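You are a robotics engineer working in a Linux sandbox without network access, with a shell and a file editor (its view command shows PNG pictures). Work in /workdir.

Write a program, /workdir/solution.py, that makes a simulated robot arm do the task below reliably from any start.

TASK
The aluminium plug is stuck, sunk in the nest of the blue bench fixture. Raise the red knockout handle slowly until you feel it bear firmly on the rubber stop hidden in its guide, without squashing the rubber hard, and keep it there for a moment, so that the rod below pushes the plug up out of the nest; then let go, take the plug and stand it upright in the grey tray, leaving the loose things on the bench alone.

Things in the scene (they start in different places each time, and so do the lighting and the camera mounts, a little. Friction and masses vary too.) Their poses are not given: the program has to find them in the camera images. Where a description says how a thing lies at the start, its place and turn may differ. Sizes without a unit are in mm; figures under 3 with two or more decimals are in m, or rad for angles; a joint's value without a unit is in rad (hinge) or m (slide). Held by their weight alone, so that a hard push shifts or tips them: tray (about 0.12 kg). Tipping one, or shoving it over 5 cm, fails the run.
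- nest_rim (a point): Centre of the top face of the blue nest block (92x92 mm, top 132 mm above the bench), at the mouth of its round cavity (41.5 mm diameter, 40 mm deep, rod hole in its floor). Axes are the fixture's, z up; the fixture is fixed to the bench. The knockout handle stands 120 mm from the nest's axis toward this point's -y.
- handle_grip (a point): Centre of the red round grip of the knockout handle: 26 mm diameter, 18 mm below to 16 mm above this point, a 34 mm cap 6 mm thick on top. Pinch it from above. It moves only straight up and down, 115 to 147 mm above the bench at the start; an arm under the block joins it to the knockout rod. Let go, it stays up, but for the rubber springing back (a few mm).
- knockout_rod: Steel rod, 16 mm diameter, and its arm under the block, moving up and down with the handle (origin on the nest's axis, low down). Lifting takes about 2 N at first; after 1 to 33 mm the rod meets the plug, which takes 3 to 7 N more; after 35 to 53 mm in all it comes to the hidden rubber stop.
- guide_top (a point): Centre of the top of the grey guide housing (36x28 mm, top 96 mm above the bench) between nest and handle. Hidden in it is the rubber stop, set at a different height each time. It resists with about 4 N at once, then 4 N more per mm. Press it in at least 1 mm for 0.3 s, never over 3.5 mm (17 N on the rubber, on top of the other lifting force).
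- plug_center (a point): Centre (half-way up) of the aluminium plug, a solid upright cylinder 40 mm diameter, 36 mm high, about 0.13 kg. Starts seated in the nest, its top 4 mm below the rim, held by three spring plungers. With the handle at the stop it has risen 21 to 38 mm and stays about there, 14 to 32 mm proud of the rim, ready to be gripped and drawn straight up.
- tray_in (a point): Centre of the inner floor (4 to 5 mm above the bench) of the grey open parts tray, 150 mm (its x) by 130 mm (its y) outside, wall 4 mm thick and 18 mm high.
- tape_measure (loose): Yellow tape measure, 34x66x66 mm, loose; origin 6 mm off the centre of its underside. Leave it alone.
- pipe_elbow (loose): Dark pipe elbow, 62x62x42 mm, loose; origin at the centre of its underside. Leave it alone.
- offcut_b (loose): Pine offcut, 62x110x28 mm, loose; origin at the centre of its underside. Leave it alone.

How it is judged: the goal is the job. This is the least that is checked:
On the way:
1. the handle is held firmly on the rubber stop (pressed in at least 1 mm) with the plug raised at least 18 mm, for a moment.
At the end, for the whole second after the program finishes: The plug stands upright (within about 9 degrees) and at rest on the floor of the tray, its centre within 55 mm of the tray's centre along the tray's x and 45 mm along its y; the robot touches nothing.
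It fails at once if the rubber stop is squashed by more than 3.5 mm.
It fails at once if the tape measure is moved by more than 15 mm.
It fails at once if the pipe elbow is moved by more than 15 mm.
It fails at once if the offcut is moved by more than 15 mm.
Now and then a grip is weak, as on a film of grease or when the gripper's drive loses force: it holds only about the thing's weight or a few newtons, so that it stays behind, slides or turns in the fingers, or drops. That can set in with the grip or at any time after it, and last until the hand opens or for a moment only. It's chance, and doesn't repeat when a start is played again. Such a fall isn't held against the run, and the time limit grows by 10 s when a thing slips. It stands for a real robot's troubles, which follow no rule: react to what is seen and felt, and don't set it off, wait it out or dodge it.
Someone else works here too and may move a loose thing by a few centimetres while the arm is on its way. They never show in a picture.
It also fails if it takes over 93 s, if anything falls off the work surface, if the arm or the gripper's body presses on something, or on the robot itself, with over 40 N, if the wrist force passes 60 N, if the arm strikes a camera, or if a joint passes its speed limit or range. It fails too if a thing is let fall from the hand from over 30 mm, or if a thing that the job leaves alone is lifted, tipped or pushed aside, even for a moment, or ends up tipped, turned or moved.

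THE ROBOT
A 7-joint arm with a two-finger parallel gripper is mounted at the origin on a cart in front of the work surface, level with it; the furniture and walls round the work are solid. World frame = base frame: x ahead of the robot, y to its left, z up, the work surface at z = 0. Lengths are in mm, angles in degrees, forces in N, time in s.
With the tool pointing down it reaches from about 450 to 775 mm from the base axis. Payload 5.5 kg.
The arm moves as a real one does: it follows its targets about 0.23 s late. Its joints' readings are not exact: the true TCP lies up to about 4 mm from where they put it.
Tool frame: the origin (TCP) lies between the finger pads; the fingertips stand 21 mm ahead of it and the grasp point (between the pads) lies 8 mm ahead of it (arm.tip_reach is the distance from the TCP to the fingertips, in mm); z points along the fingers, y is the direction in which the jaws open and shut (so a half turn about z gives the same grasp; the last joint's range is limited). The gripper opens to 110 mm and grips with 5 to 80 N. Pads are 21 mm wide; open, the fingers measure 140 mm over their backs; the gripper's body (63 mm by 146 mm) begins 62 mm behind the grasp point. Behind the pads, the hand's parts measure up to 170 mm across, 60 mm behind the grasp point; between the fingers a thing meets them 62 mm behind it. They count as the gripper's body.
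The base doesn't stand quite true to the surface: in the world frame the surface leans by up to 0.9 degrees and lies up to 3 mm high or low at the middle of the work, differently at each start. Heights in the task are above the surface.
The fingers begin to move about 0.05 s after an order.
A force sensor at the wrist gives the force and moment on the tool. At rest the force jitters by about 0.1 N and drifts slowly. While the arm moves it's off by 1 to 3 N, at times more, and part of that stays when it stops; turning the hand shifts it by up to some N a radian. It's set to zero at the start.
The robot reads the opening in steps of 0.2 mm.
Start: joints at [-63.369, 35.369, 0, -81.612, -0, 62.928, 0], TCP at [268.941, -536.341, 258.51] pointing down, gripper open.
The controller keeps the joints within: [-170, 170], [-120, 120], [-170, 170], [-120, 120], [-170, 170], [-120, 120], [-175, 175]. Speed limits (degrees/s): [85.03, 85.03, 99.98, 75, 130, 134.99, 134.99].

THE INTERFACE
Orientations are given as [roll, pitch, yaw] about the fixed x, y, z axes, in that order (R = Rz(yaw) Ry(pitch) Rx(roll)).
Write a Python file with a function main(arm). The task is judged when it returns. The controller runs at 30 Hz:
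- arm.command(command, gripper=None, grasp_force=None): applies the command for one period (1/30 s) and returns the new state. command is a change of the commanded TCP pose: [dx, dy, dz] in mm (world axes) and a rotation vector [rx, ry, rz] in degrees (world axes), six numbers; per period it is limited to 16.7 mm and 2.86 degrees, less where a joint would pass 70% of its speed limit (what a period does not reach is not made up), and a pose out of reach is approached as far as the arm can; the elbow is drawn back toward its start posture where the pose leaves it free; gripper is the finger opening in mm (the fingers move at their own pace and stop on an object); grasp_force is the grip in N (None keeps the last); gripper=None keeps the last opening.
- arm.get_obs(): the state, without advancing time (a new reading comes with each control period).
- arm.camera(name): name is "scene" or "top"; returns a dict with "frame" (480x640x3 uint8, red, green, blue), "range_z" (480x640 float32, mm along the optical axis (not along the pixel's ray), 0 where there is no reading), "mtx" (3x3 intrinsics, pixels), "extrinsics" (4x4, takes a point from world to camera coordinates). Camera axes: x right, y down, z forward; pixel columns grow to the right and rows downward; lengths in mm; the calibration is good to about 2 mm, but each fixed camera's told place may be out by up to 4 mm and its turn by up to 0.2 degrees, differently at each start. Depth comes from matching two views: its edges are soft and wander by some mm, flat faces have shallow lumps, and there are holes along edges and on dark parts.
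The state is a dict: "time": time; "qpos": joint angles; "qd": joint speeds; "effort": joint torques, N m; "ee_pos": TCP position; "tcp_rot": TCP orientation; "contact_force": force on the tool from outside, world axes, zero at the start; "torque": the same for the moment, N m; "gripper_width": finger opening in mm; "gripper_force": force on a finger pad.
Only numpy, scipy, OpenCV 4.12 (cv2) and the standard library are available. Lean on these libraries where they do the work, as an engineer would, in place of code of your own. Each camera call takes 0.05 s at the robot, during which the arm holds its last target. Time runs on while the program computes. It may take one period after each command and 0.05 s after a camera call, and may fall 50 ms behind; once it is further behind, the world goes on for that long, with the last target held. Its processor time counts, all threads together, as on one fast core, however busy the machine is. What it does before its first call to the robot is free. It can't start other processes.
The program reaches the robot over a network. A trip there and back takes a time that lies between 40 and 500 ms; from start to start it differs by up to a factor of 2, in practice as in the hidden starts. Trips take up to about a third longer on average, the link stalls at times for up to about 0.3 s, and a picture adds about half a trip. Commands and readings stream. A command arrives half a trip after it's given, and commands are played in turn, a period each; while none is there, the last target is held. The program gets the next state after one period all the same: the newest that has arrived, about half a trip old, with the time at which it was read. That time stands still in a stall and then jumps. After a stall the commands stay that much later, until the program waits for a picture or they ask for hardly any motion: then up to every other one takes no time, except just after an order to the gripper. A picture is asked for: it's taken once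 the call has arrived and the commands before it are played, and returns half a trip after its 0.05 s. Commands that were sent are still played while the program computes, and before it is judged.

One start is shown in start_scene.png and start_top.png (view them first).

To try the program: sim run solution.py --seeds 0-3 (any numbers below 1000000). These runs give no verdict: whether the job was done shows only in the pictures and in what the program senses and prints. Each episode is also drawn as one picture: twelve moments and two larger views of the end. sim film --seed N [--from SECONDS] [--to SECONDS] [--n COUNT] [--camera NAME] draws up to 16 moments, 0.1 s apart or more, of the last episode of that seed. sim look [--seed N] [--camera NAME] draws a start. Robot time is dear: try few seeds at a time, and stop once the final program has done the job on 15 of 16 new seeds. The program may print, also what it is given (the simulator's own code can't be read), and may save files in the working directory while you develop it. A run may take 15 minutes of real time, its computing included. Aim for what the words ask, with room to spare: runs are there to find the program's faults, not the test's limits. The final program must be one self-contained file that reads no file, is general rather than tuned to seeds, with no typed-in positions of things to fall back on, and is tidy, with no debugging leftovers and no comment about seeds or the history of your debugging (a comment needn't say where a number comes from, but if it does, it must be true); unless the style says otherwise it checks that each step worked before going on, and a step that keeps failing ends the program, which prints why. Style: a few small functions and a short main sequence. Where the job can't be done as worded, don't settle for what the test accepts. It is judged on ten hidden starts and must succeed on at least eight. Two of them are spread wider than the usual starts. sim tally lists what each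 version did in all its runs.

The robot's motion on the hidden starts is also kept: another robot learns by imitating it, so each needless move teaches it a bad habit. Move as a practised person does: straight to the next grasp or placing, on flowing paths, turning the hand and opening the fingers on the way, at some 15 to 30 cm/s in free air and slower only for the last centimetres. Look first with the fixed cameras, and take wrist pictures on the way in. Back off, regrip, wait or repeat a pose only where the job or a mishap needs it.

View /workdir/start_scene.png

View /workdir/start_top.png

```bash
cd /workdir; ls -la; sim --help; sim run --help; sim look --help; sim film --help; python3 -V; nproc
```

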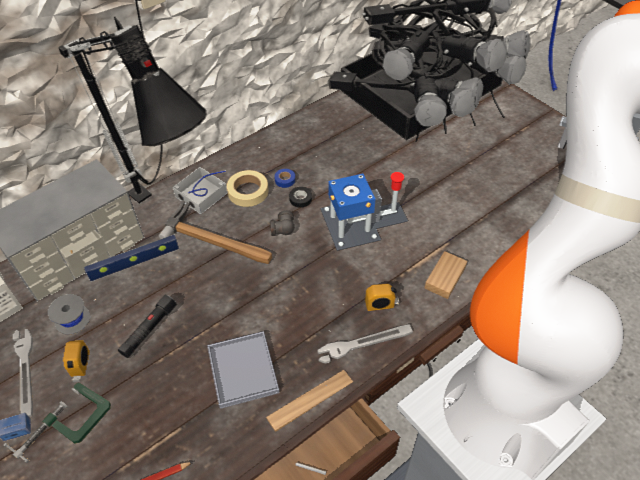

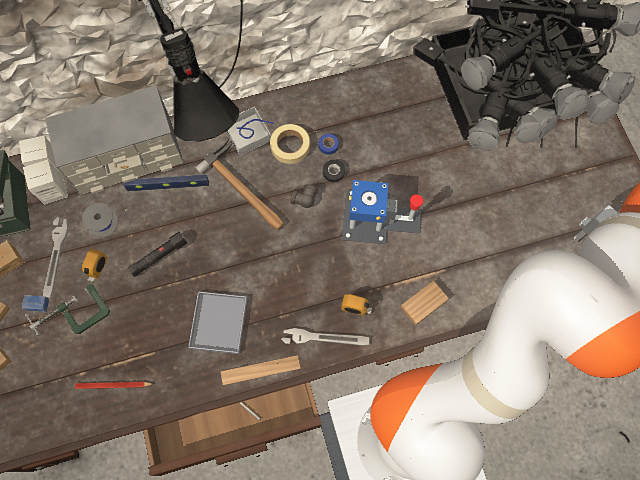

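```text
total 1040
drwxr-xr-x  3 agent agent   4096 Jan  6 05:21 .
drwxr-xr-x 23 root  root    4096 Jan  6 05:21 ..
drwxr-xr-x  2 agent agent   4096 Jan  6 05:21 pics
-rw-r--r--  1 agent agent 503376 Jan  1  1970 start_scene.png
-rw-r--r--  1 agent agent 545444 Jan  1  1970 start_top.png
usage: sim [-h] {run,look,film,tally} ...

positional arguments:
  {run,look,film,tally}

options:
  -h, --help            show this help message and exit
usage: sim run [-h] [--seeds SEEDS] [--film] program

positional arguments:
  program

options:
  -h, --help     show this help message and exit
  --seeds SEEDS
  --film
usage: sim look [-h] [--seed SEED] [--camera CAMERA]

options:
  -h, --help       show this help message and exit
  --seed SEED
  --camera CAMERA
usage: sim film [-h] [--seed SEED] [--from START] [--to STOP] [--n N]
                [--camera CAMERA]

options:
  -h, --help       show this help message and exit
  --seed SEED
  --from START
  --to STOP
  --n N
  --camera CAMERA
Python 3.13.15
4
```

```bash
cd /workdir; mkdir -p data; cat > grab.py <<'E'
import numpy as np, pickle, os, time
def main(arm):
    o=arm.get_obs(); print(o, arm.tip_reach)
    d={n:arm.camera(n) for n in ("scene","top")}
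    print(arm.get_obs()["time"])
    k=len(os.listdir("/workdir/data"))
    pickle.dump(d,open(f"/workdir/data/g{time.time():.3f}.pkl","wb"))
E
sim run grab.py --seeds 0-7; ls data pics; sim tally
```

```text
seed 0: ran (1.52 s)
  peaks (forces smoothed over 0.04 s; joint_speed as a share of its limit): {'wrist_N': 0.03, 'joint_speed': 0.0}
  printed:
    {'time': 0.0, 'qpos': array([-6.33702513e+01,  3.53680660e+01,  2.14390916e-03, -8.16116559e+01,
           -5.01530282e-06,  6.29251299e+01,  2.12664110e-03]), 'qd': array([-0.08202245, -0.01426936, -0.08344177, -0.01193458,  0.0633547 ,
            0.10491594, -0.00352098]), 'effort': array([-2.33706547e-01, -6.00319029e+01, -5.22999193e-01,  2.47694121e+01,
           -6.46442507e-01, -3.13134146e-03,  3.85153035e-02]), 'ee_pos': array([ 268.95677392, -536.35275569,  258.51953536]), 'tcp_rot': array([1.79998760e+02, 9.51481300e-02, 1.16629371e+02]), 'contact_force': array([0., 0., 0.]), 'torque': array([-0.002476  , -0.00160157, -0.0037243 ]), 'gripper_force': 0.0, 'gripper_width': 110.45299999999999} 21.0
    0.2083
seed 1: ran (1.57 s)
  peaks (forces smoothed over 0.04 s; joint_speed as a share of its limit): {'wrist_N': 0.03, 'joint_speed': 0.0}
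  printed:
    {'time': 0.0, 'qpos': array([-6.33688973e+01,  3.53693135e+01,  2.55794560e-04, -8.16130111e+01,
            3.79766460e-04,  6.29287152e+01, -5.71770997e-04]), 'qd': array([-0.0716571 , -0.00450972,  0.09711673,  0.07102282,  0.05625711,
            0.07852916,  0.04884248]), 'effort': array([ 6.74694783e-01, -6.00818235e+01, -6.38212703e-02,  2.47738363e+01,
           -5.62446368e-01,  2.21972017e-02,  3.79650719e-02]), 'ee_pos': array([ 268.94164878, -536.3277457 ,  258.49800401]), 'tcp_rot': array([1.79999514e+02, 8.89602497e-02, 1.16631710e+02]), 'contact_force': array([0., 0., 0.]), 'torque': array([ 0.00367517, -0.00840863,  0.00248778]), 'gripper_force': 0.0, 'gripper_width': 110.45299999999999} 21.0
    0.25
seed 2: ran (1.54 s)
  peaks (forces smoothed over 0.04 s; joint_speed as a share of its limit): {'wrist_N': 0.03, 'joint_speed': 0.0}
  printed:
    {'time': 0.0, 'qpos': array([-6.33670637e+01,  3.53693555e+01,  1.12049719e-03, -8.16117856e+01,
           -1.09481259e-03,  6.29297929e+01,  3.34549471e-04]), 'qd': array([ 0.03997847,  0.05136555,  0.06744269, -0.02894298,  0.01841902,
            0.03995182,  0.01915814]), 'effort': array([-4.47080366e-01, -6.00088693e+01, -6.68376881e-01,  2.47761691e+01,
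           -6.45580574e-01, -1.89735977e-03, -6.61306247e-03]), 'ee_pos': array([ 268.96283735, -536.32213702,  258.50518981]), 'tcp_rot': array([-1.79999673e+02,  8.90660692e-02,  1.16634013e+02]), 'contact_force': array([0., 0., 0.]), 'torque': array([ 0.00092558,  0.00482881, -0.00262995]), 'gripper_force': 0.0, 'gripper_width': 110.45299999999999} 21.0
    0.2167
seed 3: ran (1.52 s)
  peaks (forces smoothed over 0.04 s; joint_speed as a share of its limit): {'wrist_N': 0.03, 'joint_speed': 0.0}
  printed:
    {'time': 0.0, 'qpos': array([-6.33683875e+01,  3.53691147e+01, -2.29231742e-04, -8.16119350e+01,
            2.20698072e-03,  6.29279853e+01,  7.66763695e-04]), 'qd': array([ 0.01022304,  0.04258505, -0.01664426, -0.05353687,  0.00237603,
           -0.03222848, -0.00377886]), 'effort': array([-8.99916718e-01, -6.03563621e+01, -8.96305202e-01,  2.45619470e+01,
           -6.68326216e-01,  5.93242346e-02,  4.66151631e-02]), 'ee_pos': array([ 268.95433192, -536.33484873,  258.50679347]), 'tcp_rot': array([1.79998165e+02, 9.09649530e-02, 1.16629655e+02]), 'contact_force': array([0., 0., 0.]), 'torque': array([-0.00244599, -0.00340037, -0.00519975]), 'gripper_force': 0.0, 'gripper_width': 110.45299999999999} 21.0
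    0.2083
seed 4: ran (1.52 s)
  peaks (forces smoothed over 0.04 s; joint_speed as a share of its limit): {'wrist_N': 0.03, 'joint_speed': 0.0}
  printed:
    {'time': 0.0, 'qpos': array([-6.33685704e+01,  3.53693639e+01,  7.36711207e-04, -8.16108516e+01,
            6.58000238e-04,  6.29279052e+01, -2.18365029e-03]), 'qd': array([-0.02661376, -0.02890503, -0.03973492,  0.03922609,  0.03688556,
           -0.02849367, -0.0118762 ]), 'effort': array([ 5.37180692e-01, -6.02668486e+01, -1.93948128e-01,  2.46787155e+01,
           -6.14884676e-01,  7.55196923e-02, -1.68788149e-02]), 'ee_pos': array([ 268.95895918, -536.34183601,  258.51093233]), 'tcp_rot': array([1.79998991e+02, 9.18793039e-02, 1.16633914e+02]), 'contact_force': array([0., 0., 0.]), 'torque': array([ 0.00965811, -0.00693685,  0.0103717 ]), 'gripper_force': 0.0, 'gripper_width': 110.45299999999999} 21.0
    0.2083
seed 5: ran (1.57 s)
  peaks (forces smoothed over 0.04 s; joint_speed as a share of its limit): {'wrist_N': 0.06, 'joint_speed': 0.0}
  printed:
    {'time': 0.0, 'qpos': array([-6.33682788e+01,  3.53679298e+01,  3.84474979e-04, -8.16140169e+01,
            9.21517078e-04,  6.29262037e+01, -2.59819220e-03]), 'qd': array([-0.04233793, -0.05949188,  0.02739572,  0.03349927,  0.02836617,
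           -0.08692198, -0.04518389]), 'effort': array([-3.24367446e-01, -5.99322253e+01, -5.77493683e-01,  2.47763661e+01,
           -6.70152186e-01, -2.46472824e-02,  5.56642567e-02]), 'ee_pos': array([ 268.95327643, -536.32880977,  258.50624708]), 'tcp_rot': array([1.79998960e+02, 9.18496242e-02, 1.16634213e+02]), 'contact_force': array([0., 0., 0.]), 'torque': array([-0.00081622,  0.00218477,  0.0035022 ]), 'gripper_force': 0.0, 'gripper_width': 110.45299999999999} 21.0
    0.2417
seed 6: ran (1.52 s)
  peaks (forces smoothed over 0.04 s; joint_speed as a share of its limit): {'wrist_N': 0.02, 'joint_speed': 0.0}
  printed:
    {'time': 0.0, 'qpos': array([-6.33703712e+01,  3.53677077e+01,  3.33895477e-04, -8.16125237e+01,
           -1.54401774e-03,  6.29295605e+01, -2.38479109e-04]), 'qd': array([ 6.38699623e-03, -3.30982925e-02, -2.66259245e-02,  5.60631262e-02,
           -3.12315796e-05,  2.05957311e-03,  1.26907501e-02]), 'effort': array([ 5.31844596e-01, -6.00064221e+01, -1.71750254e-01,  2.47689552e+01,
           -6.44877746e-01,  2.26073994e-02,  8.60991442e-03]), 'ee_pos': array([ 268.92273519, -536.34030389,  258.51784964]), 'tcp_rot': array([-1.79998817e+02,  9.02081339e-02,  1.16630842e+02]), 'contact_force': array([0., 0., 0.]), 'torque': array([0.00424902, 0.00154627, 0.00197073]), 'gripper_force': 0.0, 'gripper_width': 110.45299999999999} 21.0
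    0.2
seed 7: ran (1.59 s)
  peaks (forces smoothed over 0.04 s; joint_speed as a share of its limit): {'wrist_N': 0.03, 'joint_speed': 0.0}
  printed:
    {'time': 0.0, 'qpos': array([-6.33698787e+01,  3.53694182e+01,  5.81632397e-05, -8.16145235e+01,
            6.76460981e-04,  6.29266427e+01, -3.17894461e-04]), 'qd': array([ 0.01917661, -0.01904901,  0.06203054, -0.07762588,  0.03367828,
            0.06751504, -0.02776424]), 'effort': array([-6.42920783e-01, -6.00499976e+01, -8.32995651e-01,  2.48148098e+01,
           -6.83108858e-01, -4.82036924e-02,  4.17112003e-02]), 'ee_pos': array([ 268.93077334, -536.33050275,  258.48750315]), 'tcp_rot': array([1.79999364e+02, 8.94156488e-02, 1.16630179e+02]), 'contact_force': array([0., 0., 0.]), 'torque': array([-0.00518667,  0.00347344,  0.00940976]), 'gripper_force': 0.0, 'gripper_width': 110.45299999999999} 21.0
    0.2583
8 run
data:
g1799212925.279.pkl
g1799212925.306.pkl
g1799212925.309.pkl
g1799212925.419.pkl
g1799212929.354.pkl
g1799212929.439.pkl
g1799212929.470.pkl
g1799212929.906.pkl

pics:
version 1, grab.py: 8 runs, on seeds 0-7; peak wrist force 0 N, highest fall 0 mm, largest shift of a thing to be left alone 0 mm
The program as it stands hasn't run.
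```

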